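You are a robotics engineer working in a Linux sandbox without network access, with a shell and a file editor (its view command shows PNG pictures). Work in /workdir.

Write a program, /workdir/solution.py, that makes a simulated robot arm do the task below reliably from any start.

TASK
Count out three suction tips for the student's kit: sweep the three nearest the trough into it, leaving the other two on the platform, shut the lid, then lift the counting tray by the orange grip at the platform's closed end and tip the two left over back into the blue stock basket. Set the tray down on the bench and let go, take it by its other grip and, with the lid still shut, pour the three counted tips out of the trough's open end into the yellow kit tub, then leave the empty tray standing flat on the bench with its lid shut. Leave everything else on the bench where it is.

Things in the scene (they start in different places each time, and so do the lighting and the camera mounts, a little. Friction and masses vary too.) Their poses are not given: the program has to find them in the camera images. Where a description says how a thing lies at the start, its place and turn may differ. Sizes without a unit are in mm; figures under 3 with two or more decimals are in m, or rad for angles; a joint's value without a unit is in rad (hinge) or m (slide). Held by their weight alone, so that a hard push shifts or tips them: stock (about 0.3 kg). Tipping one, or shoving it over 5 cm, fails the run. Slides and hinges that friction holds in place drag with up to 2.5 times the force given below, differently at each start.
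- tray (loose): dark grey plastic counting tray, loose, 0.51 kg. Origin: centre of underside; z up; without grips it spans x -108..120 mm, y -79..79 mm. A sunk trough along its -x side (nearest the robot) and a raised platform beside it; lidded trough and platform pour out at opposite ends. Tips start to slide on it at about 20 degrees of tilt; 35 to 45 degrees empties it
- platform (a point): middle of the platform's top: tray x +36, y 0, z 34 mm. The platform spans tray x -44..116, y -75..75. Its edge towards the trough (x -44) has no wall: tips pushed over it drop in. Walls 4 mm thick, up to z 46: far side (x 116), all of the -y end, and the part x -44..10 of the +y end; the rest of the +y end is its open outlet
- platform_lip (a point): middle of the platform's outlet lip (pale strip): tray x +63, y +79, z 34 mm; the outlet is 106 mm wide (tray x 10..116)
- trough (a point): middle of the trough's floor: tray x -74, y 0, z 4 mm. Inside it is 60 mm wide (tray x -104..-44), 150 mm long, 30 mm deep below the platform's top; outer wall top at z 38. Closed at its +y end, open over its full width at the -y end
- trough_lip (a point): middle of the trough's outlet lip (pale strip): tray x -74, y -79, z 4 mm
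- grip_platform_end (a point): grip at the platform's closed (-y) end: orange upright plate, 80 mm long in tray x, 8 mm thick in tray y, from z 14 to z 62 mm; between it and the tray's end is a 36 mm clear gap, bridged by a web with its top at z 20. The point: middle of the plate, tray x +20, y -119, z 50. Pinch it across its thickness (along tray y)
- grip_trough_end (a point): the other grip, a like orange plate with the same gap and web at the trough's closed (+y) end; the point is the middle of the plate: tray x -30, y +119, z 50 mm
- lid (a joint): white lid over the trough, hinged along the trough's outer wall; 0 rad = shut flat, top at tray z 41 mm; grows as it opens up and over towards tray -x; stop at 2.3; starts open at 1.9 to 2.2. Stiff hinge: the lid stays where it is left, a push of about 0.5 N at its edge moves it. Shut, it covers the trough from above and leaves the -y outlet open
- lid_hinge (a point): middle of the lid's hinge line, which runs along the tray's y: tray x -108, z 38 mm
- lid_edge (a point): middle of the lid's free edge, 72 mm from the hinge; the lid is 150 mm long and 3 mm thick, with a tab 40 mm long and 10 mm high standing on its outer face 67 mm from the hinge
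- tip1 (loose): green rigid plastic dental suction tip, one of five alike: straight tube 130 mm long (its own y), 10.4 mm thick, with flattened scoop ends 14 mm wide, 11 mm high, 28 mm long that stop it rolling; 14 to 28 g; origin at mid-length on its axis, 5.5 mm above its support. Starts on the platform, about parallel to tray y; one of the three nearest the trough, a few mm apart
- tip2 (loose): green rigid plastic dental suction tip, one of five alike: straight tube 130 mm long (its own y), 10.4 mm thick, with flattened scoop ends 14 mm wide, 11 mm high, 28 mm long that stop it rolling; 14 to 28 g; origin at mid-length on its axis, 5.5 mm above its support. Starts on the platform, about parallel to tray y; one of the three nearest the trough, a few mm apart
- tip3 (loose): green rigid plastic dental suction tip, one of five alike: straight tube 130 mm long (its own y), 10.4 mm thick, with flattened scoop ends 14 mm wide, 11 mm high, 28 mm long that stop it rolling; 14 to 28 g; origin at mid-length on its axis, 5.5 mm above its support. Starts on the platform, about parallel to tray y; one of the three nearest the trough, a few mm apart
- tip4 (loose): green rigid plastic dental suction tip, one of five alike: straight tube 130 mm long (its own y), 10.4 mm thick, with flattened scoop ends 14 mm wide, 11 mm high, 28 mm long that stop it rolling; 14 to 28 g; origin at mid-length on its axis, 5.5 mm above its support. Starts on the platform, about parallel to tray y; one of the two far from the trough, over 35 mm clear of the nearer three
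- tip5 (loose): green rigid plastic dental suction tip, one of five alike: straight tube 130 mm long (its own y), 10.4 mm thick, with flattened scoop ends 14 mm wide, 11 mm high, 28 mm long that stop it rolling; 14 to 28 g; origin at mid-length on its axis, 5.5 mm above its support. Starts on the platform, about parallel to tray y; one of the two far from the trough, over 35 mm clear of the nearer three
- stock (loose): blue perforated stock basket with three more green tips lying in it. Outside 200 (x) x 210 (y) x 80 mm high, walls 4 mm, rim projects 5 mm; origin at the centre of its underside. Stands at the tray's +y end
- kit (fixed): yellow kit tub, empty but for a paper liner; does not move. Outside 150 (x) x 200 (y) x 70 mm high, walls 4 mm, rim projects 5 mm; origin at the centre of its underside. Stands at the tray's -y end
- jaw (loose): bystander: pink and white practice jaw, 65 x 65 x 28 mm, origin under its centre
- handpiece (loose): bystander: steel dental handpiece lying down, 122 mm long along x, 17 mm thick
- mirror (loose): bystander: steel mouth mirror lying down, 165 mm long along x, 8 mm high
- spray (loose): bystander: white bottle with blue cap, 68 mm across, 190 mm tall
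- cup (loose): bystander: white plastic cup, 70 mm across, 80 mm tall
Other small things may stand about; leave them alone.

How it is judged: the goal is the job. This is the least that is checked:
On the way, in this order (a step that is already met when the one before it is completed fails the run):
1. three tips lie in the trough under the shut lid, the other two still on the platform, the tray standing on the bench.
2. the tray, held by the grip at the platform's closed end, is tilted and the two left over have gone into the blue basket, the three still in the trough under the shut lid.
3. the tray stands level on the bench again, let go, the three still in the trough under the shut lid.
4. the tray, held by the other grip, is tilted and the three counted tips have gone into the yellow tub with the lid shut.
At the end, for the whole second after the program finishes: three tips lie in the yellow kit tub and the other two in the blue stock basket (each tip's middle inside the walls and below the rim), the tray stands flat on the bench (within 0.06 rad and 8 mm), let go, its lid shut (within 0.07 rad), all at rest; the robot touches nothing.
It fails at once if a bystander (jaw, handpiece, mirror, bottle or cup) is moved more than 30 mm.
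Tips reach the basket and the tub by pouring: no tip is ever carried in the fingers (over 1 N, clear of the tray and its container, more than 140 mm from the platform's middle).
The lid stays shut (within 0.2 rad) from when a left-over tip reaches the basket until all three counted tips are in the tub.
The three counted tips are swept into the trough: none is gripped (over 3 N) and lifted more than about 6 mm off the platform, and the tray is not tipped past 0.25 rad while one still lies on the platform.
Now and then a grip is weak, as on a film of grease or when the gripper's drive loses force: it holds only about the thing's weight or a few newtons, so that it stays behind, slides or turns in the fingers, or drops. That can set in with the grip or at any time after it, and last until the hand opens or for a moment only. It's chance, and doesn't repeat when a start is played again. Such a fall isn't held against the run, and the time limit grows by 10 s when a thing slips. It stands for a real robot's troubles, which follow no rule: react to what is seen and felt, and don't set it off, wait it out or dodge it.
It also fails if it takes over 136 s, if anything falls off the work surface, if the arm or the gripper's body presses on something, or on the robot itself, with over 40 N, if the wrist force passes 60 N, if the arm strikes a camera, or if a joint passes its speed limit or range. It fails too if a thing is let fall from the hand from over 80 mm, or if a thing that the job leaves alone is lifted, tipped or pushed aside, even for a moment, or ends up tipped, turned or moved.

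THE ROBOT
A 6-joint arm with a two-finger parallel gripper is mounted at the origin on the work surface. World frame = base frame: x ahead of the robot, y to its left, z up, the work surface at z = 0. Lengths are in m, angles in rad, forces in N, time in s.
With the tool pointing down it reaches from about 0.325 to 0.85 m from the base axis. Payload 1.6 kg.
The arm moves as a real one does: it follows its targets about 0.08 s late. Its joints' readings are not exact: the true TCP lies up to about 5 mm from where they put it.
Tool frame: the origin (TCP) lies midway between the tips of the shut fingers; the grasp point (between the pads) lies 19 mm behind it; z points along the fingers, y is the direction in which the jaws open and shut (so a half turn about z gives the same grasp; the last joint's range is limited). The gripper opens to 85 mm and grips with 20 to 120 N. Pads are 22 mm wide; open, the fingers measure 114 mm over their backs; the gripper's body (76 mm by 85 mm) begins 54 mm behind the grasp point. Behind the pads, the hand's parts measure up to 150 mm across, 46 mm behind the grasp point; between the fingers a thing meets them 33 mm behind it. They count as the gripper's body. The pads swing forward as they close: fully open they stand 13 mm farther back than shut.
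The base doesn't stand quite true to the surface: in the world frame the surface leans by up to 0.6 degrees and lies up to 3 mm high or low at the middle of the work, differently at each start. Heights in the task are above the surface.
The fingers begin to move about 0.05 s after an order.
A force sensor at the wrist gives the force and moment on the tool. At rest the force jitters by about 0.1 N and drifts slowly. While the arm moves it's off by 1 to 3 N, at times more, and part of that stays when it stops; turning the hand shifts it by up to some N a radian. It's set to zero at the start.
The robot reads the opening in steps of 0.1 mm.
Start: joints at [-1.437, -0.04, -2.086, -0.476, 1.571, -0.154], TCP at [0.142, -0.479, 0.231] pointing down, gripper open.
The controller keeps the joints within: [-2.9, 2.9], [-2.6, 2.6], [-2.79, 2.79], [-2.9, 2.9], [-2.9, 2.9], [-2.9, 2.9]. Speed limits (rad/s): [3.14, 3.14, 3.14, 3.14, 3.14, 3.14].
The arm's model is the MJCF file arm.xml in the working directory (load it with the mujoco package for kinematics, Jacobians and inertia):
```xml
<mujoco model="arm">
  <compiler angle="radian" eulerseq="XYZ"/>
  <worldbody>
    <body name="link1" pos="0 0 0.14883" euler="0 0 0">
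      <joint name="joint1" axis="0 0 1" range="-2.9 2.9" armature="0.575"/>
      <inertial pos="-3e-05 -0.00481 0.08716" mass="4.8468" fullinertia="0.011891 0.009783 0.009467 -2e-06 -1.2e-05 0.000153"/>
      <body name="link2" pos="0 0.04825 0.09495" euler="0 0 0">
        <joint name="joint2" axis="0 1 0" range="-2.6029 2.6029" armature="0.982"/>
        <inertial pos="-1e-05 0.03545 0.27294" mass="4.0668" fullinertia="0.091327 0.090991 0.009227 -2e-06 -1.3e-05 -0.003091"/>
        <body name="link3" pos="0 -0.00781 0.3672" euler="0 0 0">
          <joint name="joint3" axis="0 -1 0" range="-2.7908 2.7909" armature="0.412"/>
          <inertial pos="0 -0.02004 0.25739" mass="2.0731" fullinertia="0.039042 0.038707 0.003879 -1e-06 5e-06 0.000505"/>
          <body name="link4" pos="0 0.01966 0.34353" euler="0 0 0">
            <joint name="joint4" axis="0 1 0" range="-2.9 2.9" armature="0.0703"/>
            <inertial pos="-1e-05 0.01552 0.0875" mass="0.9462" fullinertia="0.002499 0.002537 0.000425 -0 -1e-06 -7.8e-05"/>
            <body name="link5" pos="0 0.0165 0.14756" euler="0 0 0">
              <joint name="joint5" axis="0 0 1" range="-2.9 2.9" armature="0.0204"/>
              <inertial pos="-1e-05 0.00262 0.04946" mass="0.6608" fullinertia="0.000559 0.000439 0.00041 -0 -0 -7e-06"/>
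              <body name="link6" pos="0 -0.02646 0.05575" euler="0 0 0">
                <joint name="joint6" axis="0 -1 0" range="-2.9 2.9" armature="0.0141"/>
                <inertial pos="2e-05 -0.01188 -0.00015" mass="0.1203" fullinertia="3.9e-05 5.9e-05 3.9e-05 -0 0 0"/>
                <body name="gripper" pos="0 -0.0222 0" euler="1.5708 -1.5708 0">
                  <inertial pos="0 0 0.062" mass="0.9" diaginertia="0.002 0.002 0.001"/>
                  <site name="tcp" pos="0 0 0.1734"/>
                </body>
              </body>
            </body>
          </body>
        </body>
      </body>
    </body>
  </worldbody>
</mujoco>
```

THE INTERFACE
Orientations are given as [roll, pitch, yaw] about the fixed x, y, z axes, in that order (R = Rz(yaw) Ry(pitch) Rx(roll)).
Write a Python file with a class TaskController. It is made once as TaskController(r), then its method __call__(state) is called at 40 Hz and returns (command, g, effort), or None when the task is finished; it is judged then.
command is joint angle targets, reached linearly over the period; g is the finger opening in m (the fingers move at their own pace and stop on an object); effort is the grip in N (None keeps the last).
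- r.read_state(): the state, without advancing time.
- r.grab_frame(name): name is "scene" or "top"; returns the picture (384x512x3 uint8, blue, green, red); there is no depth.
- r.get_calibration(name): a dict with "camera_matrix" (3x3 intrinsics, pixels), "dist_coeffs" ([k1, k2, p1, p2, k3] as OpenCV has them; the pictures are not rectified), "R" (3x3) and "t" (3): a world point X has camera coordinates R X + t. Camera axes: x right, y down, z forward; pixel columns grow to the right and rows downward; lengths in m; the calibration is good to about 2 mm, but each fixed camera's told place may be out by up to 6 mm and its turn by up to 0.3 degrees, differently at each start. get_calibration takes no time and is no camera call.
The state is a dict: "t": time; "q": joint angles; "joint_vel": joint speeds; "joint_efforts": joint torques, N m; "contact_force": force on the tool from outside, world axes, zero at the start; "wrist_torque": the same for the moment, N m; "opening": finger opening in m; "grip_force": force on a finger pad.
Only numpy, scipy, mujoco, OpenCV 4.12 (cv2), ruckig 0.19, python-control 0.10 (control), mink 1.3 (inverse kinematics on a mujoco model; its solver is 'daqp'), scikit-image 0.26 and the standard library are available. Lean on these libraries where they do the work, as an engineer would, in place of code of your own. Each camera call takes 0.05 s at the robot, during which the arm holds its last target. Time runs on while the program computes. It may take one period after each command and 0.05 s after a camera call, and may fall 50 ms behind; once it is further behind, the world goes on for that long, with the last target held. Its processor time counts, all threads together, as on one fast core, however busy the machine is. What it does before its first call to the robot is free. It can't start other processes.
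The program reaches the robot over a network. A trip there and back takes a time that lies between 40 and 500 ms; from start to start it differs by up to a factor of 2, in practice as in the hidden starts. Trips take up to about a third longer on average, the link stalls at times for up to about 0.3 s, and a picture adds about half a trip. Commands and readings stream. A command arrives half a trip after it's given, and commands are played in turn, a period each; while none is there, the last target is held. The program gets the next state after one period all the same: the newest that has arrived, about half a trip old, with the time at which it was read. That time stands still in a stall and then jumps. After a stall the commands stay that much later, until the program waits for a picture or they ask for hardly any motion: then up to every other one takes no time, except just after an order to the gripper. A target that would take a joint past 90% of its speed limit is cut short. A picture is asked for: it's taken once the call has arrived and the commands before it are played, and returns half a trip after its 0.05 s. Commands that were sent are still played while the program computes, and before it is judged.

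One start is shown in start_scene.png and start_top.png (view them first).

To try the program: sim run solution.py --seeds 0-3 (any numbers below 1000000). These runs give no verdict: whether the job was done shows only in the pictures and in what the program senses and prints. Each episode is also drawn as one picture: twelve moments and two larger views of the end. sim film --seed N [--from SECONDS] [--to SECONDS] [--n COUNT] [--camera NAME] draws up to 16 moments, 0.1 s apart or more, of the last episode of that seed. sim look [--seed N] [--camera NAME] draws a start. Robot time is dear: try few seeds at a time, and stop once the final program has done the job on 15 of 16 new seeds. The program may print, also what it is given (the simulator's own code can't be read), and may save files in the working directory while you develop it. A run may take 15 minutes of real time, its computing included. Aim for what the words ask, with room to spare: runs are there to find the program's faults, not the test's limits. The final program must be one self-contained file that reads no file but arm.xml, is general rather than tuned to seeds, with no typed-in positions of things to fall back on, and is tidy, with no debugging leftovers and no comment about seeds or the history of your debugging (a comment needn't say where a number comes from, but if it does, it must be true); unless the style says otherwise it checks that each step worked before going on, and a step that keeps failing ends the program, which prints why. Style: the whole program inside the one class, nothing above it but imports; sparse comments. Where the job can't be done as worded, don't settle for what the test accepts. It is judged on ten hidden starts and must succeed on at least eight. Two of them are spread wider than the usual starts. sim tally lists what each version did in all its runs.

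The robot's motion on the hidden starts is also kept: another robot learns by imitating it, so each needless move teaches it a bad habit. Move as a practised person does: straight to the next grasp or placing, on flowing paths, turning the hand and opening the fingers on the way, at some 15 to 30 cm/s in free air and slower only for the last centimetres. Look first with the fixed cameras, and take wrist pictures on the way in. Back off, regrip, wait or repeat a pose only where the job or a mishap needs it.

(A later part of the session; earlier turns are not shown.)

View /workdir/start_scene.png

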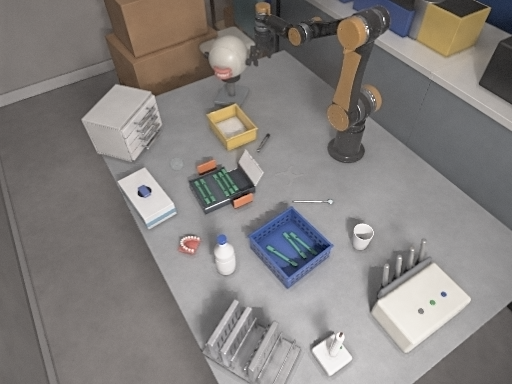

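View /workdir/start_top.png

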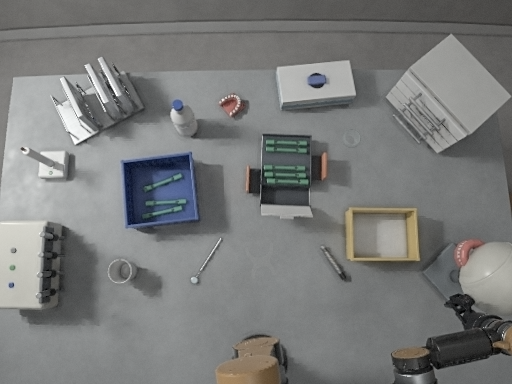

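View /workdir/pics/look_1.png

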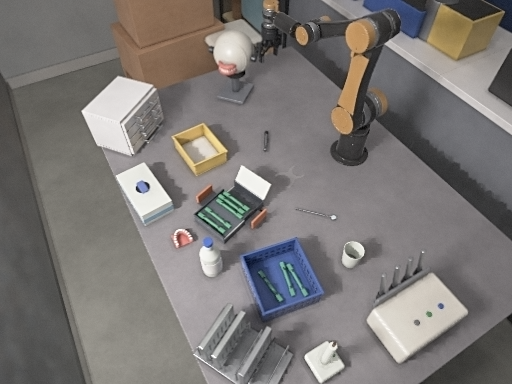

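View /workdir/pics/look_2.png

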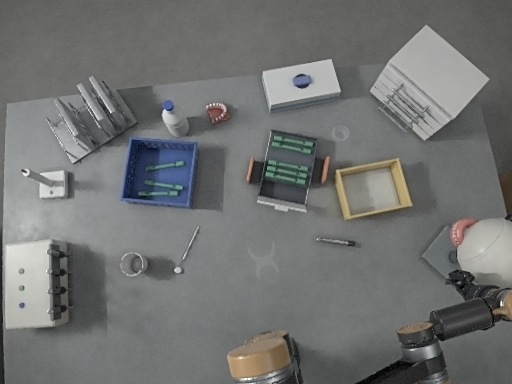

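```bash
cd /workdir; mkdir -p data; cat > grab.py <<'E'
import numpy as np, pickle, os, time
class TaskController:
    def __init__(s, r):
        s.r=r
    def __call__(s, st):
        d={'st':st}
        for n in ('top','scene'):
            d[n]=s.r.grab_frame(n); d[n+'_cal']=s.r.get_calibration(n)
            print(s.r.read_state()['t'])
        k=len(os.listdir('data'))
        pickle.dump(d,open(f'data/g{time.time_ns()}.pkl','wb'))
        print(st, d['top_cal'], d['scene_cal'])
        return None
E
time sim run grab.py --seeds 0-1; ls data pics
```

```text
seed 0: ran (2.2 s, 0.05 s of it while the program computed)
  peaks (forces smoothed over 0.04 s; joint_speed as a share of its limit): {'wrist_N': 0.02, 'joint_speed': 0.0}
  printed:
    0.3417
    0.7833
    {'t': 0.0, 'q': array([-1.43640183, -0.0379966 , -2.08632195, -0.47341071,  1.56916508,
           -0.15385376]), 'joint_vel': array([ 6.68544358e-04, -3.40377851e-04, -8.39067832e-04, -2.40380838e-04,
           -9.35642751e-04,  1.14325429e-05]), 'joint_efforts': array([-3.23652975e-02, -1.50463654e+01,  1.97739876e+01, -4.30333763e+00,
            3.19851450e-03,  1.78982350e-03]), 'contact_force': array([0., 0., 0.]), 'wrist_torque': array([-5.53133737e-05, -7.78276840e-04,  4.70787754e-04]), 'grip_force': 0.0, 'opening': 0.085358} {'camera_matrix': array([[381.99037519,   0.        , 251.49702945],
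           [  0.        , 381.99037519, 192.90151469],
           [  0.        ,   0.        ,   1.        ]]), 'dist_coeffs': array([-0.08392861,  0.        ,  0.        ,  0.        ,  0.        ]), 'R': array([[-0.02624524, -0.99962557, -0.00773946],
           [-0.97943314,  0.02726293, -0.19991861],
           [ 0.20005475,  0.00233337, -0.97978194]]), 't': array([0.01958837, 0.51589164, 1.12939165])} {'camera_matrix': array([[379.08264514,   0.        , 255.83179708],
           [  0.        , 379.08264514, 188.54840554],
           [  0.        ,   0.        ,   1.        ]]), 'dist_coeffs': array([-0.02543788,  0.        ,  0.        ,  0.        ,  0.        ]), 'R': array([[-0.87596325,  0.48226014,  0.01065573],
           [ 0.37520027,  0.69505372, -0.61329037],
           [-0.3031718 , -0.5332218 , -0.78978565]]), 't': array([ 0.41734448, -0.15024885,  1.72340656])}
seed 1: ran (2.26 s, 0.06 s of it while the program computed)
  peaks (forces smoothed over 0.04 s; joint_speed as a share of its limit): {'wrist_N': 0.02, 'joint_speed': 0.0}
  printed:
    0.3083
    0.725
    {'t': 0.0, 'q': array([-1.43795307, -0.03976366, -2.08870129, -0.4734556 ,  1.56910579,
           -0.1537874 ]), 'joint_vel': array([-3.47100786e-05, -4.63775833e-08, -8.14981678e-04,  1.32909510e-04,
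            1.04789091e-03,  1.29920476e-03]), 'joint_efforts': array([ 1.33843694e-01, -1.97818936e+01,  1.65973776e+01, -4.28308526e+00,
            1.63062881e-02,  4.15467473e-03]), 'contact_force': array([0., 0., 0.]), 'wrist_torque': array([0.00902067, 0.00601343, 0.00339909]), 'grip_force': 0.0, 'opening': 0.085358} {'camera_matrix': array([[381.99037519,   0.        , 251.49702945],
           [  0.        , 381.99037519, 192.90151469],
           [  0.        ,   0.        ,   1.        ]]), 'dist_coeffs': array([-0.08392861,  0.        ,  0.        ,  0.        ,  0.        ]), 'R': array([[-4.09181771e-02, -9.99126145e-01, -8.52341563e-03],
           [-9.78934458e-01,  4.17961501e-02, -1.99850965e-01],
           [ 2.00032570e-01,  1.66328102e-04, -9.79789234e-01]]), 't': array([0.04247052, 0.51154273, 1.15072367])} {'camera_matrix': array([[379.08264514,   0.        , 255.83179708],
           [  0.        , 379.08264514, 188.54840554],
           [  0.        ,   0.        ,   1.        ]]), 'dist_coeffs': array([-0.02543788,  0.        ,  0.        ,  0.        ,  0.        ]), 'R': array([[-0.86751588,  0.49727428,  0.01159727],
           [ 0.38409183,  0.68451462, -0.6196073 ],
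           [-0.31605327, -0.53306475, -0.78482629]]), 't': array([ 0.41420149, -0.16829522,  1.68679228])}
2 run
data:
g1799218373092650278.pkl
g1799218377634835796.pkl

pics:
look_1.png
look_2.png

real	0m20.649s
user	0m0.049s
sys	0m0.017s
```

```bash
cd /workdir; sed -i '/print/d' grab.py; time sim run grab.py --seeds 2-15 | grep -c ran; ls data pics; python -c "
import pickle,glob,cv2,numpy as np
D=[pickle.load(open(f,'rb')) for f in sorted(glob.glob('data/g*.pkl'))]
im=[d['top'][40:320,60:480] for d in D]
cv2.imwrite('/tmp/m.png',np.vstack([np.hstack(im[i:i+4]) for i in range(0,16,4)]))
im=[d['scene'][60:340,90:390] for d in D]
cv2.imwrite('/tmp/m2.png',np.vstack([np.hstack(im[i:i+4]) for i in range(0,16,4)]))
"
```

View /tmp/m.png

View /tmp/m2.png

```text
14
data:
g1799218373092650278.pkl
g1799218377634835796.pkl
g1799218406244115054.pkl
g1799218409903944553.pkl
g1799218410560191578.pkl
g1799218410647977432.pkl
g1799218414930968142.pkl
g1799218428905787557.pkl
g1799218430667314818.pkl
g1799218432212622294.pkl
g1799218435522846358.pkl
g1799218440706795345.pkl
g1799218445967528298.pkl
g1799218449920212588.pkl
g1799218450200493955.pkl
g1799218453558798894.pkl

pics:
look_1.png
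look_2.png

real	1m8.373s
user	0m0.064s
sys	0m0.047s
```

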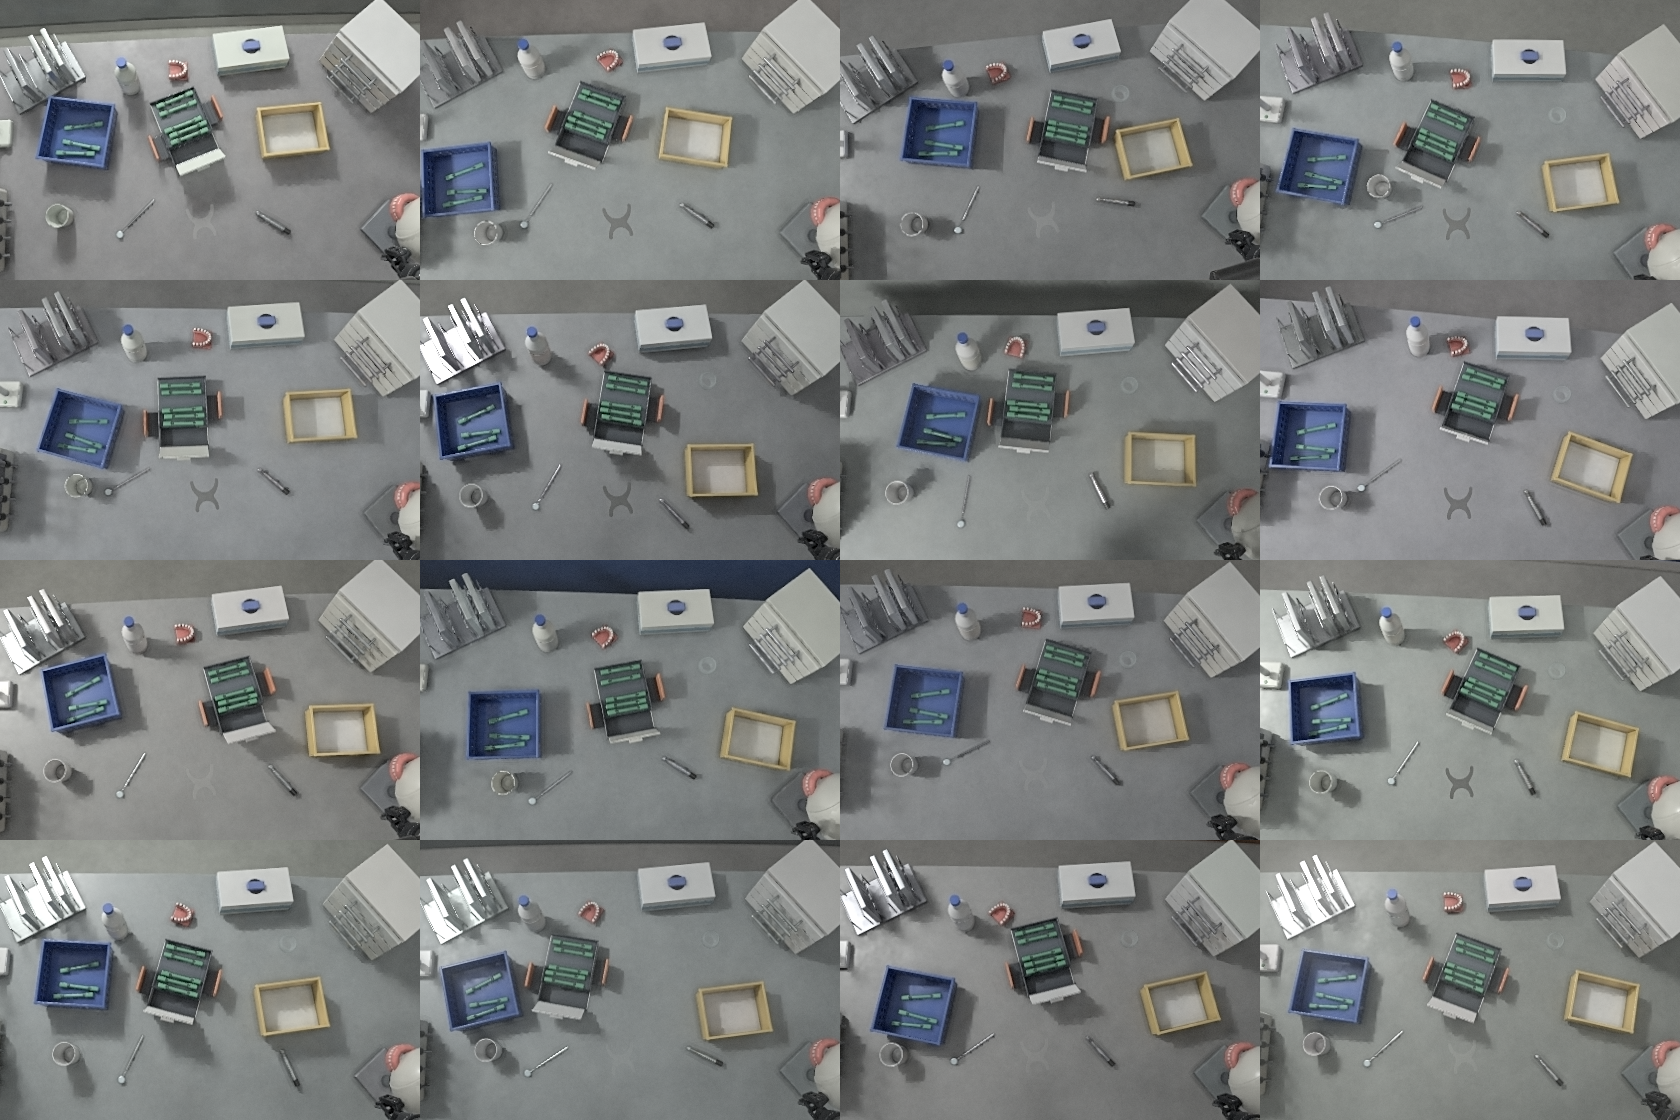

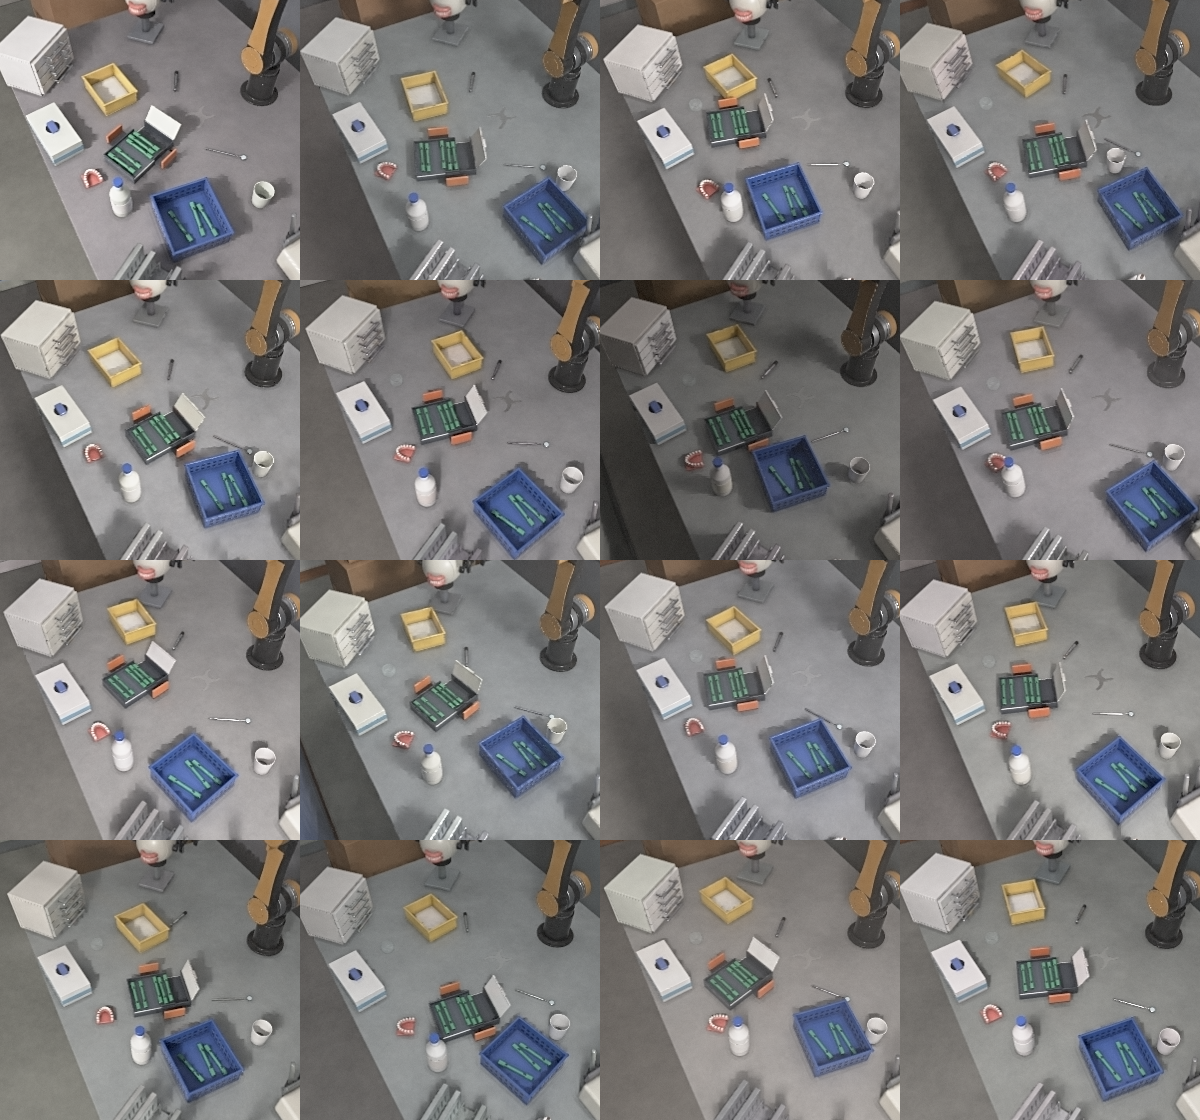

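```bash
cd /workdir; cat > /tmp/v.py <<'E'
import pickle,glob,cv2,numpy as np
D=[pickle.load(open(f,'rb')) for f in sorted(glob.glob('data/g*.pkl'))]
def feats(im):
    f=im.astype(np.float32); b,g,r=f[...,0],f[...,1],f[...,2]; s=f.max(2)+15
    return dict(orange=np.minimum(r-g, 2*(g-b)+10 )/s, green=(g-np.maximum(r,b)*.5-r*.5)/s, blue=(b-np.maximum(r,g))/s, yellow=(np.minimum(r,g)-b-np.maximum(r-g,0)*.7)/s)
rows=[]
for k,n in [(2,'top'),(6,'top'),(6,'scene'),(13,'scene')]:
    im=D[k][n]; F=feats(im)
    rows.append(np.hstack([im]+[cv2.cvtColor(np.clip(F[c]*600,0,255).astype(np.uint8),cv2.COLOR_GRAY2BGR) for c in F]))
cv2.imwrite('/tmp/f.png',cv2.resize(np.vstack(rows),None,fx=.8,fy=.8,interpolation=cv2.INTER_AREA))
a=D[2]['top'][115:215,240:420]; b=D[2]['scene'][0:100,210:390]; c=D[2]['top'][284:384,332:512]
cv2.imwrite('/tmp/z.png',cv2.resize(np.vstack([a,b,c]),None,fx=5,fy=5,interpolation=cv2.INTER_CUBIC))
E
python /tmp/v.py
```

View /tmp/f.png

View /tmp/z.png

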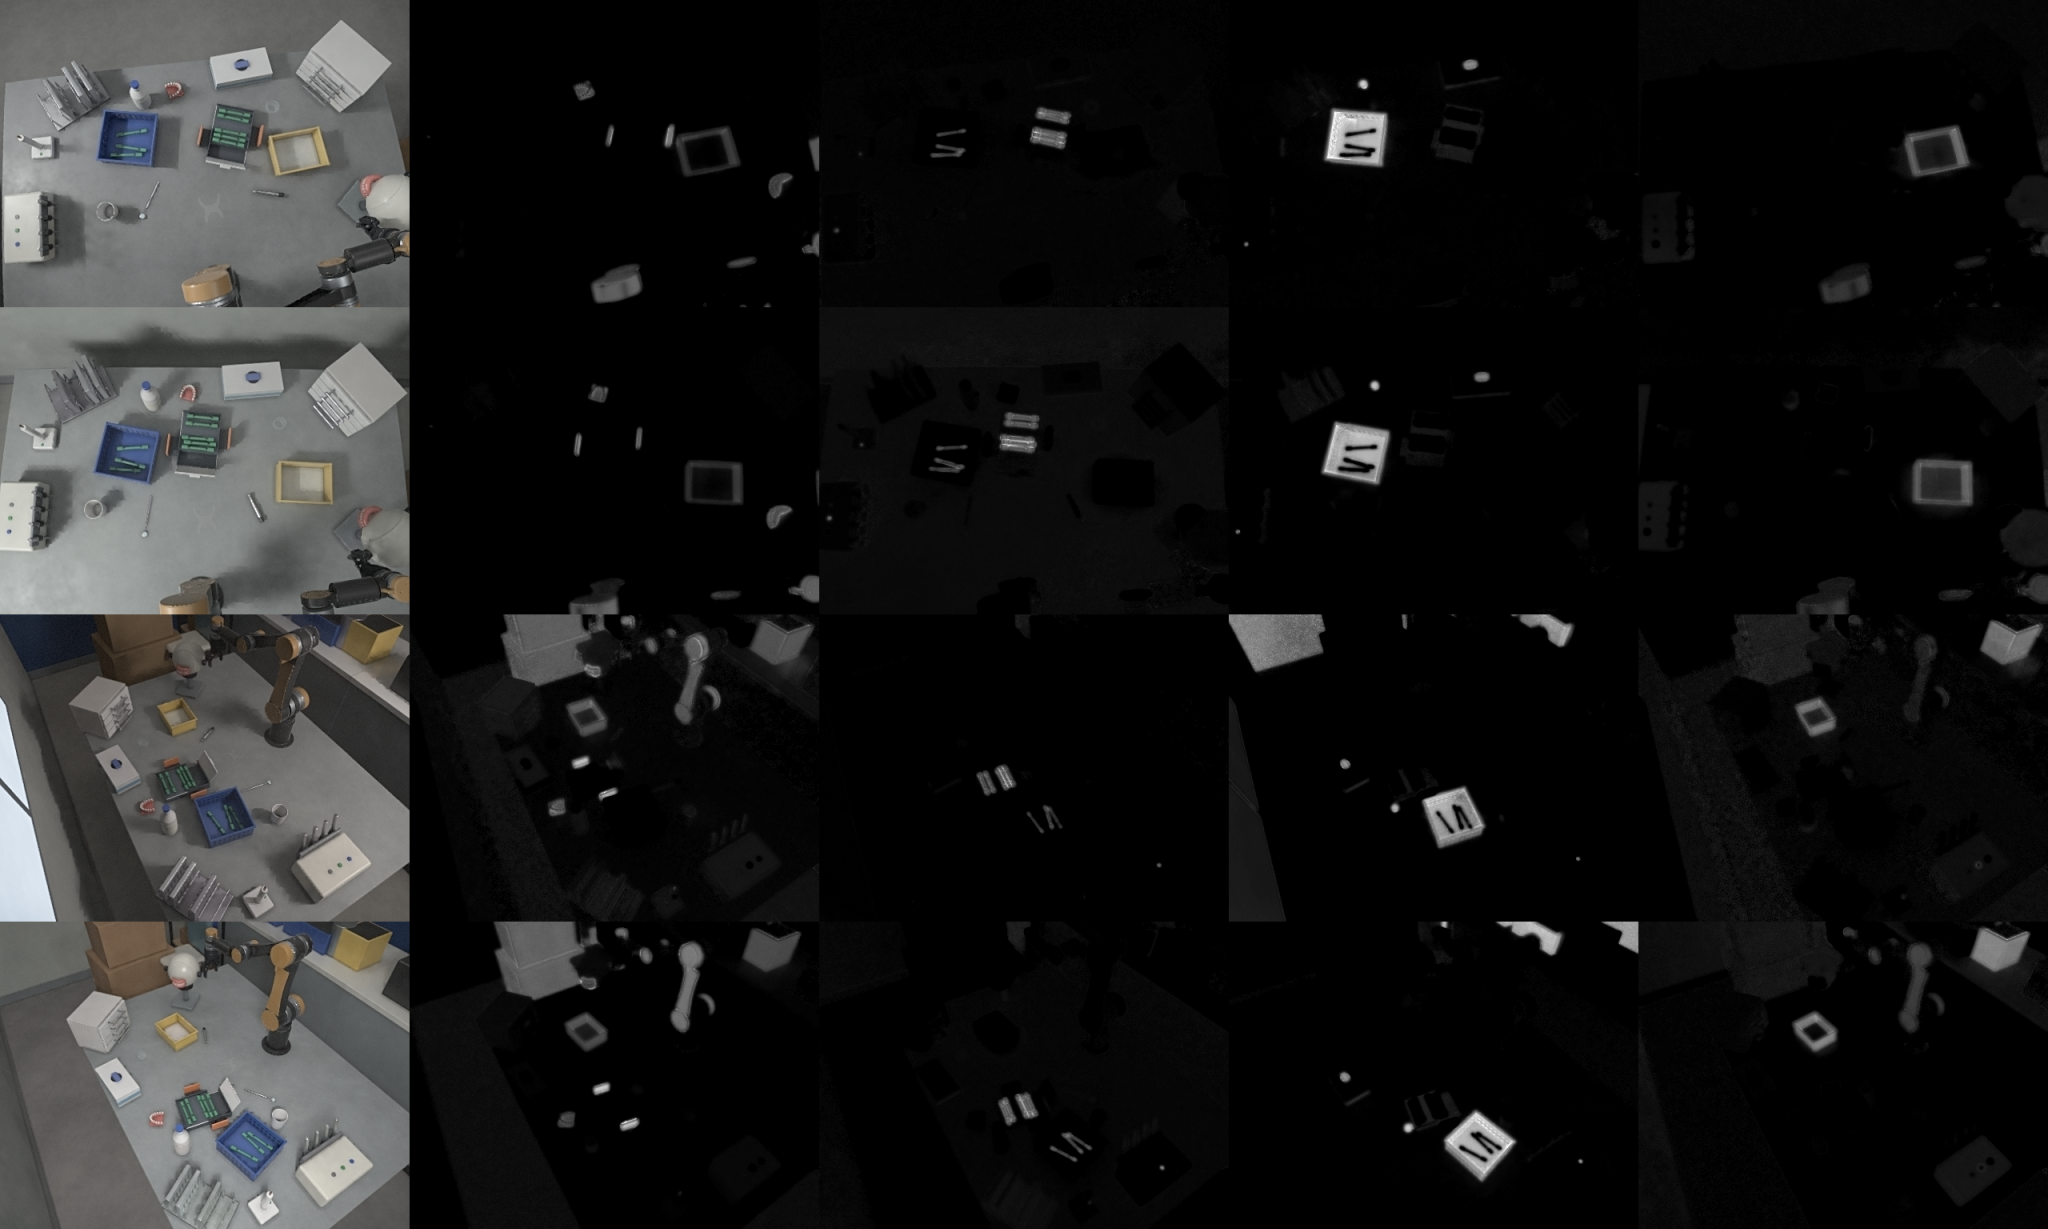

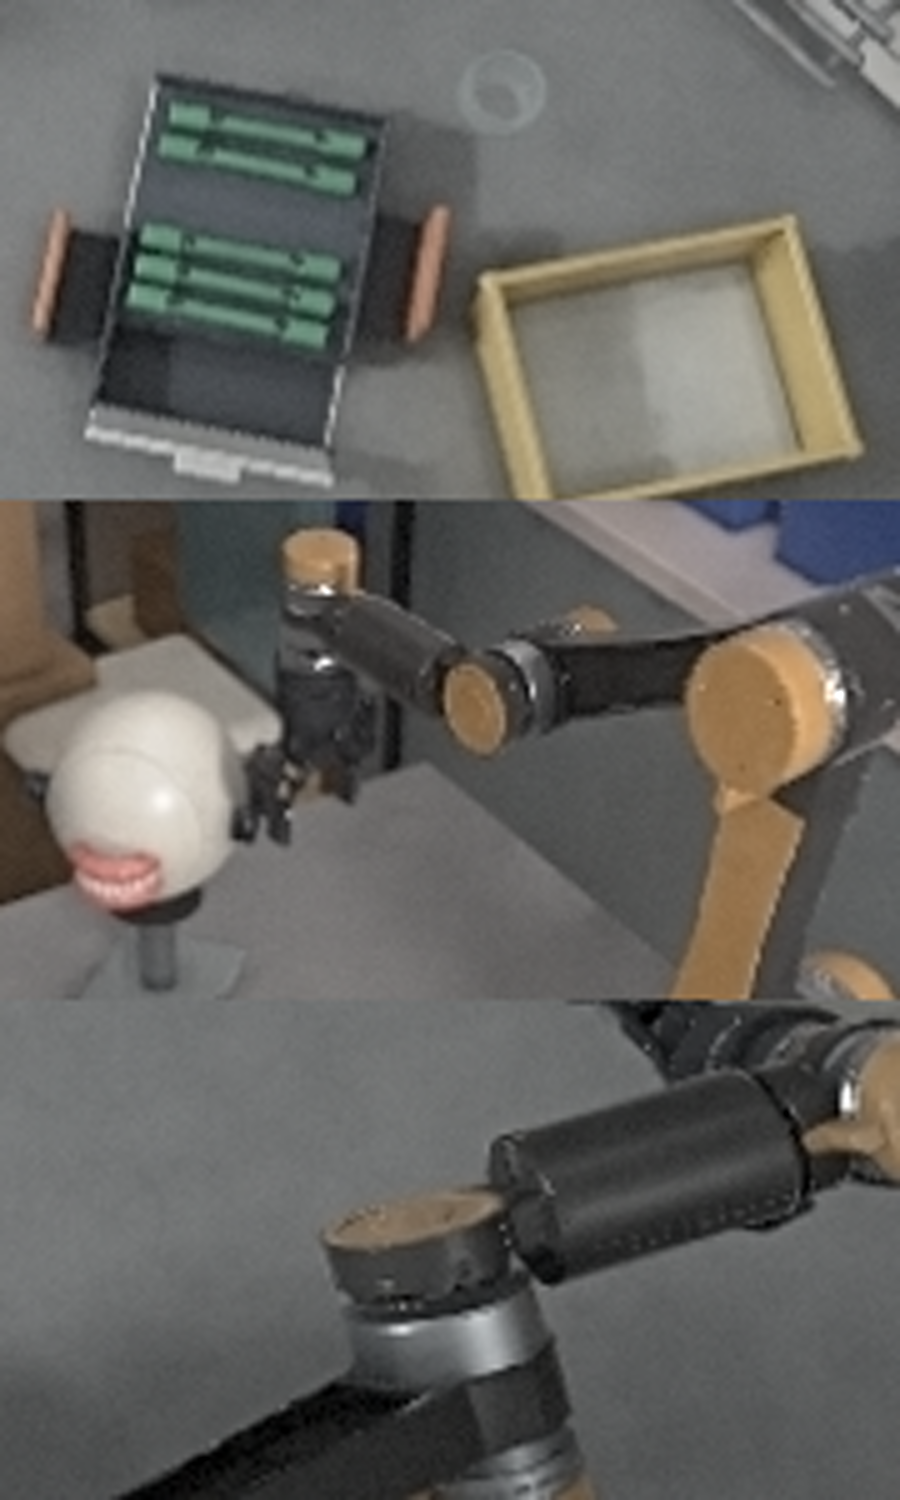

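```bash
cd /workdir; cat > /tmp/p.py <<'E'
import pickle,glob,cv2,numpy as np,itertools,time
from scipy.optimize import least_squares
from scipy.spatial.transform import Rotation as Rot
from skimage.measure import find_contours
np.set_printoptions(precision=1,suppress=True,linewidth=200)
D=[pickle.load(open(f,'rb')) for f in sorted(glob.glob('/workdir/data/g*.pkl'))]
def proj(c,X):
    P=X@c['R'].T+c['t']; u=P[...,:2]/P[...,2:]; K=c['camera_matrix']
    u=u*(1+c['dist_coeffs'][0]*(u**2).sum(-1,keepdims=True)); return u*K[0,0]+K[:2,2]
def back(c,uv,z):
    u=cv2.undistortPoints(np.asarray(uv,float).reshape(-1,1,2),c['camera_matrix'],c['dist_coeffs'])[:,0]
    d=np.c_[u,np.ones(len(u))]@c['R']; o=-c['R'].T@c['t']; return o+d*((z-o[2])/d[:,2])[:,None]
def box(x,y,z): return np.array(list(itertools.product(x,y,z)))/1000
def place(p,X): return X@Rot.from_euler('z',p[2]).as_matrix().T+[p[0],p[1],0]
A=np.linspace(0,2*np.pi,24,endpoint=False); U=np.c_[np.cos(A),np.sin(A)].T
def blobs(im,col):
    f=im.astype(np.float32); b,g,r=f[...,0],f[...,1],f[...,2]; s=f.max(2)+15
    lin,gate,th={'orange':(r-g,np.minimum(r-g,2*(g-b)+10),.2),'blue':(b-(r+g)/2,b-np.maximum(r,g),.2),'yellow':(g-b,np.minimum(r,g)-b-.7*np.maximum(r-g,0),.17)}[col]
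    n,L,st,ce=cv2.connectedComponentsWithStats((gate/s>th).astype(np.uint8))
    out=[]
    for i in range(1,n):
        if st[i,4]<12: continue
        m=L==i; md=cv2.dilate(m.astype(np.uint8),np.ones((5,5)))>0
        lev=.5*np.percentile(lin[m],70)
        cs=find_contours(np.where(md,lin,0),lev)
        pts=max(cs,key=len)[:,::-1]
        out.append(dict(area=st[i,4],c=ce[i],pts=pts,lev=lev,sat=np.percentile((gate/s)[m],80)))
    return out
PL=[box((-20,60),(-123,-115),(14,62)),box((-70,10),(115,123),(14,62))]
ST=np.r_[box((-100,100),(-105,105),(0,)),box((-105,105),(-110,110),(76,80))]
KT=np.r_[box((-75,75),(-100,100),(0,)),box((-80,80),(-105,105),(66,70))]
def fit(c,parts,p0):
    def res(p): return np.concatenate([(proj(c,place(p,X))@U).max(0)+p[3]-(b['pts']@U).max(0) for X,b in parts])
    r=least_squares(res,np.r_[p0,0],loss='cauchy',f_scale=.5,x_scale=[.003,.003,.02,1]); return r.x,np.sqrt(np.mean(r.fun**2))
if __name__=='__main__':
  for k,d in enumerate(D):
    o={}
    for n in ('top','scene'):
        c=d[n+'_cal']; B=blobs(d[n],'orange')
        for b in B: b['w']=back(c,b['c'],.04)[0]
        best=min(((abs(np.linalg.norm(a['w']-b['w'])-.243)*20-a['sat']-b['sat'],a,b) for a,b in itertools.permutations(B,2) if a['w'][1]<b['w'][1] and max(a['area'],b['area'])<300 and min(a['w'][0],b['w'][0])>.4),key=lambda t:t[0])
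        _,a,b=best; v=b['w']-a['w']; yaw=np.arctan2(v[1],v[0])-np.arctan2(238,-50)
        o[n]=fit(c,[(PL[0],a),(PL[1],b)],[*((a['w']+b['w'])/2)[:2],yaw])
        for col,X in(('blue',ST),('yellow',KT)):
            B=[b for b in blobs(d[n],col) if .3<back(c,b['c'],.04)[0,0]<.9]
            b=max(B,key=lambda b:b['area']); o[n+col]=fit(c,[(X,b)],[*back(c,b['c'],.04)[0,:2],0])
    S=np.array([1000,1000,57.3,1])
    print(k,'tray',o['top'][0]*S,'%.2f %.2f'%(o['top'][1],o['scene'][1]),'d',(o['scene'][0]-o['top'][0])[:3]*S[:3],'stock',o['topblue'][0]*S,(o['sceneblue'][0]-o['topblue'][0])[:3]*S[:3],'kit',o['topyellow'][0]*S,(o['sceneyellow'][0]-o['topyellow'][0])[:3]*S[:3])
    p=o['top'][0]; c=d['top_cal']
    xs=np.arange(-50,121,1.); ys=np.arange(-60,61,2.)
    G=np.stack(np.meshgrid(xs,ys,[42.],indexing='ij'),-1)[:,:,0]/1000
    uv=proj(c,place(p,G)).astype(np.float32); g=cv2.remap(d['top'].astype(np.float32),uv[...,0],uv[...,1],cv2.INTER_CUBIC)
    pr=g[...,1].mean(1)
    from scipy.signal import find_peaks
    gr=(g[...,1]-g[...,2]).mean(1)
    print('    tips',xs[find_peaks(gr,height=gr.max()*.5,distance=11)[0]],end=' ')
    for X,q,pl in((np.array([[-80,-105],[-80,105],[80,105],[80,-105]]),o['topyellow'][0],[[-20,-119],[20,-119],[60,-119]]),(np.array([[-105,-110],[-105,110],[105,110],[105,-110]]),o['topblue'][0],[[-70,119],[-30,119],[10,119]])):
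        poly=(place(q,np.c_[X,[0]*4]/1000)[:,:2]*1000).astype(np.float32)
        print([round(-cv2.pointPolygonTest(poly,tuple(place(p,np.array([*t,0])/1000)[:2]*1000),True)) for t in pl],end=' ')
    print([(back(c,b['c'],.185)[0,:2]*1000).round() for b in blobs(d['top'],'blue') if b['area']<200])
E
python /tmp/p.py
```

```text
Traceback (most recent call last):
  File "/tmp/p.py", line 41, in <module>
    best=min(((abs(np.linalg.norm(a['w']-b['w'])-.243)*20-a['sat']-b['sat'],a,b) for a,b in itertools.permutations(B,2) if a['w'][1]<b['w'][1] and max(a['area'],b['area'])<300 and min(a['w'][0],b['w'][0])>.4),key=lambda t:t[0])
ValueError: min() iterable argument is empty
```

```bash
cd /workdir; cat > /tmp/q.py <<'E'
from p import *
for k in (0,2,6):
  for n in ('top','scene'):
    d=D[k]
    print(k,n,[(int(b['area']),(back(d[n+'_cal'],b['c'],.04)[0]*1000).round(),round(float(b['sat']),2)) for b in blobs(d[n],'orange')])
    print(-d[n+'_cal']['R'].T@d[n+'_cal']['t']*1000)
E
python /tmp/q.py
```

```text
0 top [(36, array([658., -64.,  40.]), 0.26)]
[ 272.3   20.9 1230.1]
0 scene [(393, array([  441., -1249.,    40.]), 0.22), (448, array([-610., -680.,   40.]), 0.22), (46, array([-315., -850.,   40.]), 0.22), (16, array([  459., -1239.,    40.]), 0.2), (37, array([-488., -535.,   40.]), 0.28), (781, array([-206., -272.,   40.]), 0.22), (15, array([ 256., -810.,   40.]), 0.27), (33, array([-241., -249.,   40.]), 0.25), (109, array([672., -66.,  40.]), 0.36), (113, array([546., 137.,  40.]), 0.31)]
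[ 957.1  808.4 1214.8]
2 top [(54, array([ 570., -230.,   40.]), 0.25), (16, array([600.,  -3.,  40.]), 0.25)]
[ 271.4   28.6 1232.7]
2 scene [(476, array([-578., -643.,   40.]), 0.22), (32, array([-302., -827.,   40.]), 0.22), (13, array([  299., -1156.,    40.]), 0.21), (23, array([  396., -1155.,    40.]), 0.21), (12, array([  496., -1151.,    40.]), 0.21), (489, array([-274., -324.,   40.]), 0.21), (16, array([ 252., -793.,   40.]), 0.28), (132, array([ -66., -137.,   40.]), 0.21), (209, array([ 566., -222.,   40.]), 0.34), (198, array([593.,  13.,  40.]), 0.33)]
[ 961.3  826.7 1249.1]
6 top [(29, array([588., 134.,  40.]), 0.23)]
[ 308.     3.9 1225.5]
6 scene [(56, array([-614., -674.,   40.]), 0.25), (15, array([ 245., -827.,   40.]), 0.23), (13, array([ 236., -724.,   40.]), 0.24), (158, array([ 627., -101.,   40.]), 0.31), (107, array([595., 131.,  40.]), 0.28)]
[ 954.8  821.2 1250.6]
```

```bash
cd /workdir; cat > /tmp/q.py <<'E'
from p import *
for k in range(16):
  for n in ('top','scene'):
    d=D[k]; f=d[n].astype(np.float32); m=np.median(f[::4,::4].reshape(-1,3)/(f[::4,::4].reshape(-1,3).mean(1,keepdims=True)+1),0); f/=m/m.mean()
    hsv=cv2.cvtColor(f,cv2.COLOR_BGR2HSV); S=(f.max(2)-f.min(2))/(f.max(2)+15)
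    nn,L,st,ce=cv2.connectedComponentsWithStats(((S>.2)&((hsv[...,0]<70)|(hsv[...,0]>330))).astype(np.uint8))
    o=[]
    for i in range(1,nn):
        w=back(d[n+'_cal'],ce[i],.04)[0]
        if st[i,4]>12 and .35<w[0]<.9 and abs(w[1])<.55:
            h=(hsv[...,0][L==i]+30)%360-30
            o.append(f"a{st[i,4]} h{np.percentile(h,10):.0f}/{np.median(h):.0f}/{np.percentile(h,90):.0f} s{np.percentile(S[L==i],80):.2f}")
    print(k,n,(m*100).round(),o)
E
python /tmp/q.py
```

```text
0 top [ 99. 100.  99.] ['a132 h4/5/7 s0.31', 'a58 h5/6/10 s0.29', 'a112 h15/17/18 s0.33', 'a1558 h39/42/43 s0.32', 'a82 h16/17/18 s0.24']
0 scene [ 98.  98. 101.] ['a1449 h41/43/47 s0.43', 'a149 h16/18/19 s0.49', 'a170 h15/17/18 s0.40', 'a158 h4/5/7 s0.38']
1 top [ 99. 101.  98.] ['a225 h3/5/6 s0.36', 'a166 h16/18/19 s0.40', 'a1674 h37/38/40 s0.31', 'a145 h17/18/20 s0.30']
1 scene [ 98.  99. 100.] ['a1150 h40/41/42 s0.41', 'a212 h19/20/22 s0.44', 'a119 h3/3/4 s0.35', 'a236 h18/19/20 s0.42']
2 top [100. 100.  98.] ['a212 h4/5/7 s0.35', 'a195 h18/19/20 s0.32', 'a109 h18/19/20 s0.29', 'a1765 h39/41/42 s0.32']
2 scene [ 97.  99. 101.] ['a1494 h22/41/43 s0.43', 'a235 h18/20/21 s0.46', 'a156 h3/4/6 s0.37', 'a15 h4/6/7 s0.27']
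3 top [100. 101.  98.] ['a216 h4/5/7 s0.36', 'a153 h13/15/16 s0.40', 'a123 h13/14/16 s0.30', 'a1610 h37/39/40 s0.33']
3 scene [ 97.  99. 101.] ['a1262 h38/40/42 s0.40', 'a207 h14/16/17 s0.45', 'a137 h2/3/5 s0.35', 'a236 h13/15/16 s0.44']
4 top [100. 100.  98.] ['a219 h5/7/9 s0.36', 'a1673 h39/41/42 s0.33', 'a142 h16/18/19 s0.28', 'a139 h16/18/19 s0.33']
4 scene [ 98.  99. 101.] ['a1262 h40/43/45 s0.42', 'a224 h17/19/20 s0.48', 'a231 h17/19/20 s0.46', 'a156 h4/5/8 s0.39']
5 top [100. 100.  98.] ['a212 h5/6/8 s0.34', 'a157 h13/15/16 s0.28', 'a116 h14/15/16 s0.38', 'a1732 h38/41/42 s0.33']
5 scene [ 98.  98. 101.] ['a1393 h39/41/43 s0.43', 'a220 h14/17/18 s0.49', 'a251 h14/17/17 s0.49', 'a195 h4/6/8 s0.38']
6 top [ 99. 101.  98.] ['a181 h2/3/5 s0.33', 'a123 h16/17/20 s0.26', 'a139 h15/16/18 s0.31', 'a1664 h38/39/40 s0.31']
6 scene [ 97.  99. 100.] ['a1247 h38/40/41 s0.41', 'a199 h18/20/21 s0.44', 'a156 h12/17/18 s0.37', 'a186 h3/4/6 s0.35']
7 top [101.  99.  98.] ['a158 h5/6/8 s0.36', 'a45 h4/7/9 s0.28', 'a129 h17/20/21 s0.36', 'a158 h18/20/21 s0.29', 'a1872 h41/42/43 s0.32']
7 scene [ 97.  98. 102.] ['a1102 h40/42/43 s0.41', 'a216 h18/21/21 s0.46', 'a243 h18/20/21 s0.45', 'a123 h-1/4/7 s0.34']
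8 top [ 98. 100. 100.] ['a198 h3/4/8 s0.33', 'a209 h15/17/18 s0.35', 'a95 h15/16/18 s0.30', 'a1708 h39/41/42 s0.33']
8 scene [ 98.  99. 101.] ['a1213 h41/42/44 s0.43', 'a204 h16/19/20 s0.48', 'a204 h15/19/19 s0.45', 'a151 h3/4/5 s0.38']
9 top [101. 100.  97.] ['a230 h5/6/8 s0.37', 'a210 h17/19/19 s0.36', 'a105 h17/18/19 s0.31', 'a1936 h38/39/40 s0.35']
9 scene [100. 100.  98.] ['a1180 h38/40/41 s0.43', 'a208 h18/20/20 s0.45', 'a188 h18/19/20 s0.41', 'a185 h4/5/7 s0.37']
10 top [100. 100.  98.] ['a214 h5/6/8 s0.34', 'a99 h15/16/17 s0.29', 'a162 h14/16/17 s0.30', 'a1676 h39/40/41 s0.33']
10 scene [ 99.  99. 100.] ['a1327 h39/41/42 s0.41', 'a215 h17/18/19 s0.44', 'a221 h14/16/17 s0.43', 'a140 h4/5/6 s0.34']
11 top [ 98. 101.  98.] ['a170 h2/3/5 s0.37', 'a30 h3/5/6 s0.25', 'a122 h12/14/15 s0.35', 'a152 h11/13/17 s0.29', 'a1782 h37/39/40 s0.32']
11 scene [ 97.  99. 101.] ['a1131 h40/41/42 s0.43', 'a218 h15/17/18 s0.50', 'a249 h12/17/17 s0.49', 'a124 h3/4/5 s0.39', 'a50 h3/4/5 s0.29']
12 top [100. 101.  97.] ['a211 h3/4/6 s0.33', 'a147 h16/17/18 s0.37', 'a139 h15/17/19 s0.29', 'a1585 h37/38/39 s0.33']
12 scene [ 97. 100. 101.] ['a1348 h38/40/41 s0.39', 'a208 h17/19/20 s0.44', 'a228 h16/18/19 s0.46', 'a149 h1/3/4 s0.37']
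13 top [100. 101.  97.] ['a174 h4/4/6 s0.32', 'a98 h16/17/19 s0.25', 'a142 h14/16/17 s0.32', 'a1575 h36/38/40 s0.31']
13 scene [ 98. 100.  99.] ['a1276 h38/40/42 s0.42', 'a206 h17/19/20 s0.48', 'a190 h3/4/5 s0.36', 'a223 h16/18/19 s0.45']
14 top [ 99. 100.  99.] ['a176 h3/4/5 s0.35', 'a33 h3/5/7 s0.27', 'a174 h14/16/17 s0.32', 'a82 h15/16/17 s0.34', 'a1737 h40/42/42 s0.33']
14 scene [ 96.  99. 102.] ['a1284 h40/42/43 s0.39', 'a176 h15/17/18 s0.40', 'a165 h15/16/17 s0.36', 'a121 h3/4/6 s0.34', 'a38 h3/4/5 s0.26']
15 top [ 98. 101.  99.] ['a136 h2/3/4 s0.29', 'a26 h4/5/6 s0.25', 'a72 h11/13/14 s0.30', 'a99 h10/12/16 s0.24', 'a1642 h36/38/40 s0.30']
15 scene [ 97. 100. 101.] ['a1116 h39/41/42 s0.43', 'a205 h13/16/17 s0.49', 'a236 h12/15/16 s0.46', 'a162 h2/3/3 s0.37']
```

```bash
cd /workdir; python - <<'E'
s=open('/tmp/p.py').read()
a=s.index('def blobs'); b=s.index('PL=[')
s=s[:a]+'''def blobs(im,col):
    f=im.astype(np.float32); t=f[::4,::4].reshape(-1,3)+1; m=np.median(t/t.mean(1,keepdims=True),0); f/=m/m.mean()
    hsv=cv2.cvtColor(f,cv2.COLOR_BGR2HSV); C=hsv[...,1]*hsv[...,2]; S=C/(hsv[...,2]+15)
    h0,w,th={'orange':(17.5,8.5,.17),'blue':(225,20,.28),'yellow':(42,10,.2),'cap':(29,9,.2)}[col]
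    dh=np.abs((hsv[...,0]-h0+180)%360-180)
    n,L,st,ce=cv2.connectedComponentsWithStats(((dh<w)&(S>th)).astype(np.uint8))
    out=[]
    for i in range(1,n):
        if st[i,4]<15: continue
        m=L==i; md=cv2.dilate(m.astype(np.uint8),np.ones((5,5)))>0
        lev=.5*np.percentile(C[m],70)
        cs=find_contours(np.where(md&(dh<w+8),C,0),lev)
        pts=max(cs,key=len)[:,::-1]
        out.append(dict(area=st[i,4],c=ce[i],pts=pts,lev=lev,sat=np.percentile(S[m],80)))
    return out
'''+s[b:]
s=s.replace("<300","<400")
open('/tmp/p.py','w').write(s)
E
python /tmp/p.py
```

```text
0 tray [606.3  39.9  19.5  -1.1] 0.78 0.43 d [ 6.6 -7.1 -0.1] stock [598.5 388.5  -9.5  -1.6] [ -2.4 -14.7  -0.2] kit [ 576.3 -301.7    3.2   -0.6] [ 7.5 -1.   0.9]
    tips [-37. -14.   5.  64.  95.] [115, 128, 150] [162, 143, 124] [array([ 808., -169.]), array([765., 218.])]
1 tray [624.9  74.4 -21.1  -0.8] 0.72 0.47 d [-19.5  -5.2   0.1] stock [447.1 482.    6.   -1.8] [-24.5 -17.1  -1.5] kit [ 559.1 -256.4  -10.7   -0.5] [-15.1  -0.6   0.7]
    tips [-36. -15.   8.  68.  87.] [119, 112, 104] [177, 202, 232] [array([825., 258.]), array([ 817., -175.]), array([383., 391.])]
2 tray [ 590.8 -118.9  -17.6   -0.5] 0.91 0.57 d [-8.4 11.8 -0.6] stock [621.3 293.  -11.1  -1.2] [-13.    4.6   0.7] kit [ 491.3 -377.     4.3   -0.5] [-4.7 20.6 -0.1]
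    tips [-34. -14.   8.  70.  94.] [42, 30, 51] [174, 178, 183] [array([ 821., -176.]), array([784., 228.])]
3 tray [558.4  75.4 -18.3  -0.8] 0.65 0.51 d [-3.6 -2.8  0.1] stock [437.8 440.1  -3.2  -2. ] [-11.9  -6.2  -1.1] kit [ 459.2 -385.9   12.2   -0.6] [-0.6 -5.8 -0.7]
    tips [-35. -12.   7.  68.  96.] [235, 224, 219] [114, 130, 155] [array([799., 217.]), array([ 808., -180.])]
4 tray [564.7  64.    3.6  -0.6] 0.69 0.52 d [-0.   3.9 -0.3] stock [503.5 385.  -12.3  -1.7] [-3.5  1.8 -0.6] kit [ 560.3 -374.4    4.3   -0.6] [ 1.6  8.2 -0.3]
    tips [-37. -12.   7.  66.  88.] [213, 213, 213] [95, 84, 74] [array([777., 227.])]
5 tray [588.6 -26.8  -9.9  -0.9] 0.73 0.48 d [-0.1 -4.2  0.6] stock [550.1 448.7   9.4  -1.7] [-4.4 -9.6  1.1] kit [ 384.5 -325.3    0.3   -0.6] [ 4.4 -4.4  0.2]
    tips [-37. -15.   7.  66.  94.] [116, 143, 176] [230, 243, 256] [array([ 810., -180.]), array([786., 241.])]
6 tray [609.9  15.8  -5.2  -0.6] 0.64 0.70 d [ 4.2 -3.2  0.1] stock [549.8 294.5  -9.7  -1.2] [ 0.7 -2.7  0.4] kit [ 442.4 -397.3   -2.2   -0.4] [5.9 2.  0.7]
    tips [-34. -13.   4.  64.  95.] [202, 212, 229] [41, 38, 35] [array([776., 210.])]
7 tray [627.3 -33.  -11.8  -0.7] 0.71 0.51 d [-8.8  1.5 -0.5] stock [455.  474.6   4.8  -2. ] [-14.7  -7.1  -1.6] kit [ 453.5 -412.6  -14.4   -0.8] [-124.8 -884.     2.4]
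    tips [-37. -13.   5.  69.  90.] [186, 189, 199] [276, 289, 307] [array([808., 173.]), array([ 811., -184.]), array([385., 395.])]
8 tray [ 579.6 -132.4   11.8   -0.7] 0.65 0.54 d [-9.2  5.8 -0.3] stock [607.8 367.7  10.9  -1.4] [-12.    1.5   1.3] kit [ 447.7 -461.2   -0.7   -0.6] [-7.4 10.5 -0.2]
    tips [-33. -14.   6.  67.  93.] [118, 147, 180] [273, 262, 257] [array([ 818., -176.]), array([783., 188.]), array([521., 314.])]
9 tray [562.8 -42.4  12.4  -0.6] 0.55 0.52 d [ 1.7 -1.9 -0.5] stock [467.1 329.1   3.3  -1.1] [-1.4 -3.  -0.5] kit [ 444.1 -467.6  -10.4   -0.5] [ 1.7 -0.8 -0.1]
    tips [-34. -15.   6.  66.  99.] [217, 234, 256] [160, 154, 147] [array([759., 217.])]
10 tray [610.9 -81.  -15.8  -0.8] 0.74 0.46 d [-0.4  4.3  0.3] stock [523.8 343.   -4.8  -1.4] [-3.9  1.9  0.3] kit [ 478.3 -373.7   10.2   -0.6] [2.1 6.7 0.3]
    tips [-36. -14.   7.  65.  90.] [69, 81, 107] [175, 183, 197] [array([780., 215.])]
11 tray [601.8 -72.9 -20.4  -0.7] 0.69 0.47 d [ 2.8 -1.9 -0.1] stock [458.2 426.5  13.9 -27.3] [40.4  1.4 -3.6] kit [ 439.8 -447.7  -12.2   -0.7] [-17.  -65.6  18.3]
    tips [-37. -12.   7.  67.  99.] [181, 175, 174] [271, 294, 316] [array([777., 242.]), array([ 807., -177.])]
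12 tray [560.   49.5 -14.1  -0.6] 0.69 0.51 d [-0.6 -5.3  0.3] stock [571.6 382.8  -2.7  -1.4] [-2.8 -9.3  0.2] kit [ 472.8 -301.6    7.5   -0.4] [ 0.1 -5.6  0.6]
    tips [-35. -10.   6.  68.  97.] [128, 117, 118] [93, 101, 109] [array([ 815., -176.]), array([732., 256.]), array([449., 397.])]
13 tray [584.8 162.1 -10.1  -1. ] 0.77 0.47 d [-10.6  -6.5  -0.5] stock [506.7 441.7  12.5  -5.8] [  4.4 -12.1   0.5] kit [ 450.1 -363.5    6.2   -0.4] [-8.  -1.4 -0.3]
    tips [-37. -12.   5.  67.  91.] [300, 299, 304] [43, 59, 74] [array([767., 275.]), array([588., 355.])]
14 tray [613.5 -22.9  15.7  -0.8] 0.73 0.52 d [ 1.1  0.4 -0.4] stock [445.8 375.   -8.7  -1.2] [ 1.3 -1.2 -0.8] kit [ 472.8 -459.4   13.1   -0.6] [3.  7.2 0.5]
    tips [-34. -13.   9.  66.  95.] [220, 249, 280] [179, 168, 166] [array([ 811., -173.]), array([736., 242.])]
15 tray [568.7 -13.5 -19.8  -1. ] 0.74 0.53 d [-3.9  3.5 -0.2] stock [488.5 431.2 -17.3  -9. ] [ 23.9 -15.2  10.1] kit [ 478.  -445.   -12.3   -0.9] [-0.2 13.2  0.3]
    tips [-36. -14.   7.  65.  91.] [220, 215, 210] [173, 188, 209] [array([ 812., -177.]), array([773., 212.]), array([564., 315.]), array([455., 284.])]
```

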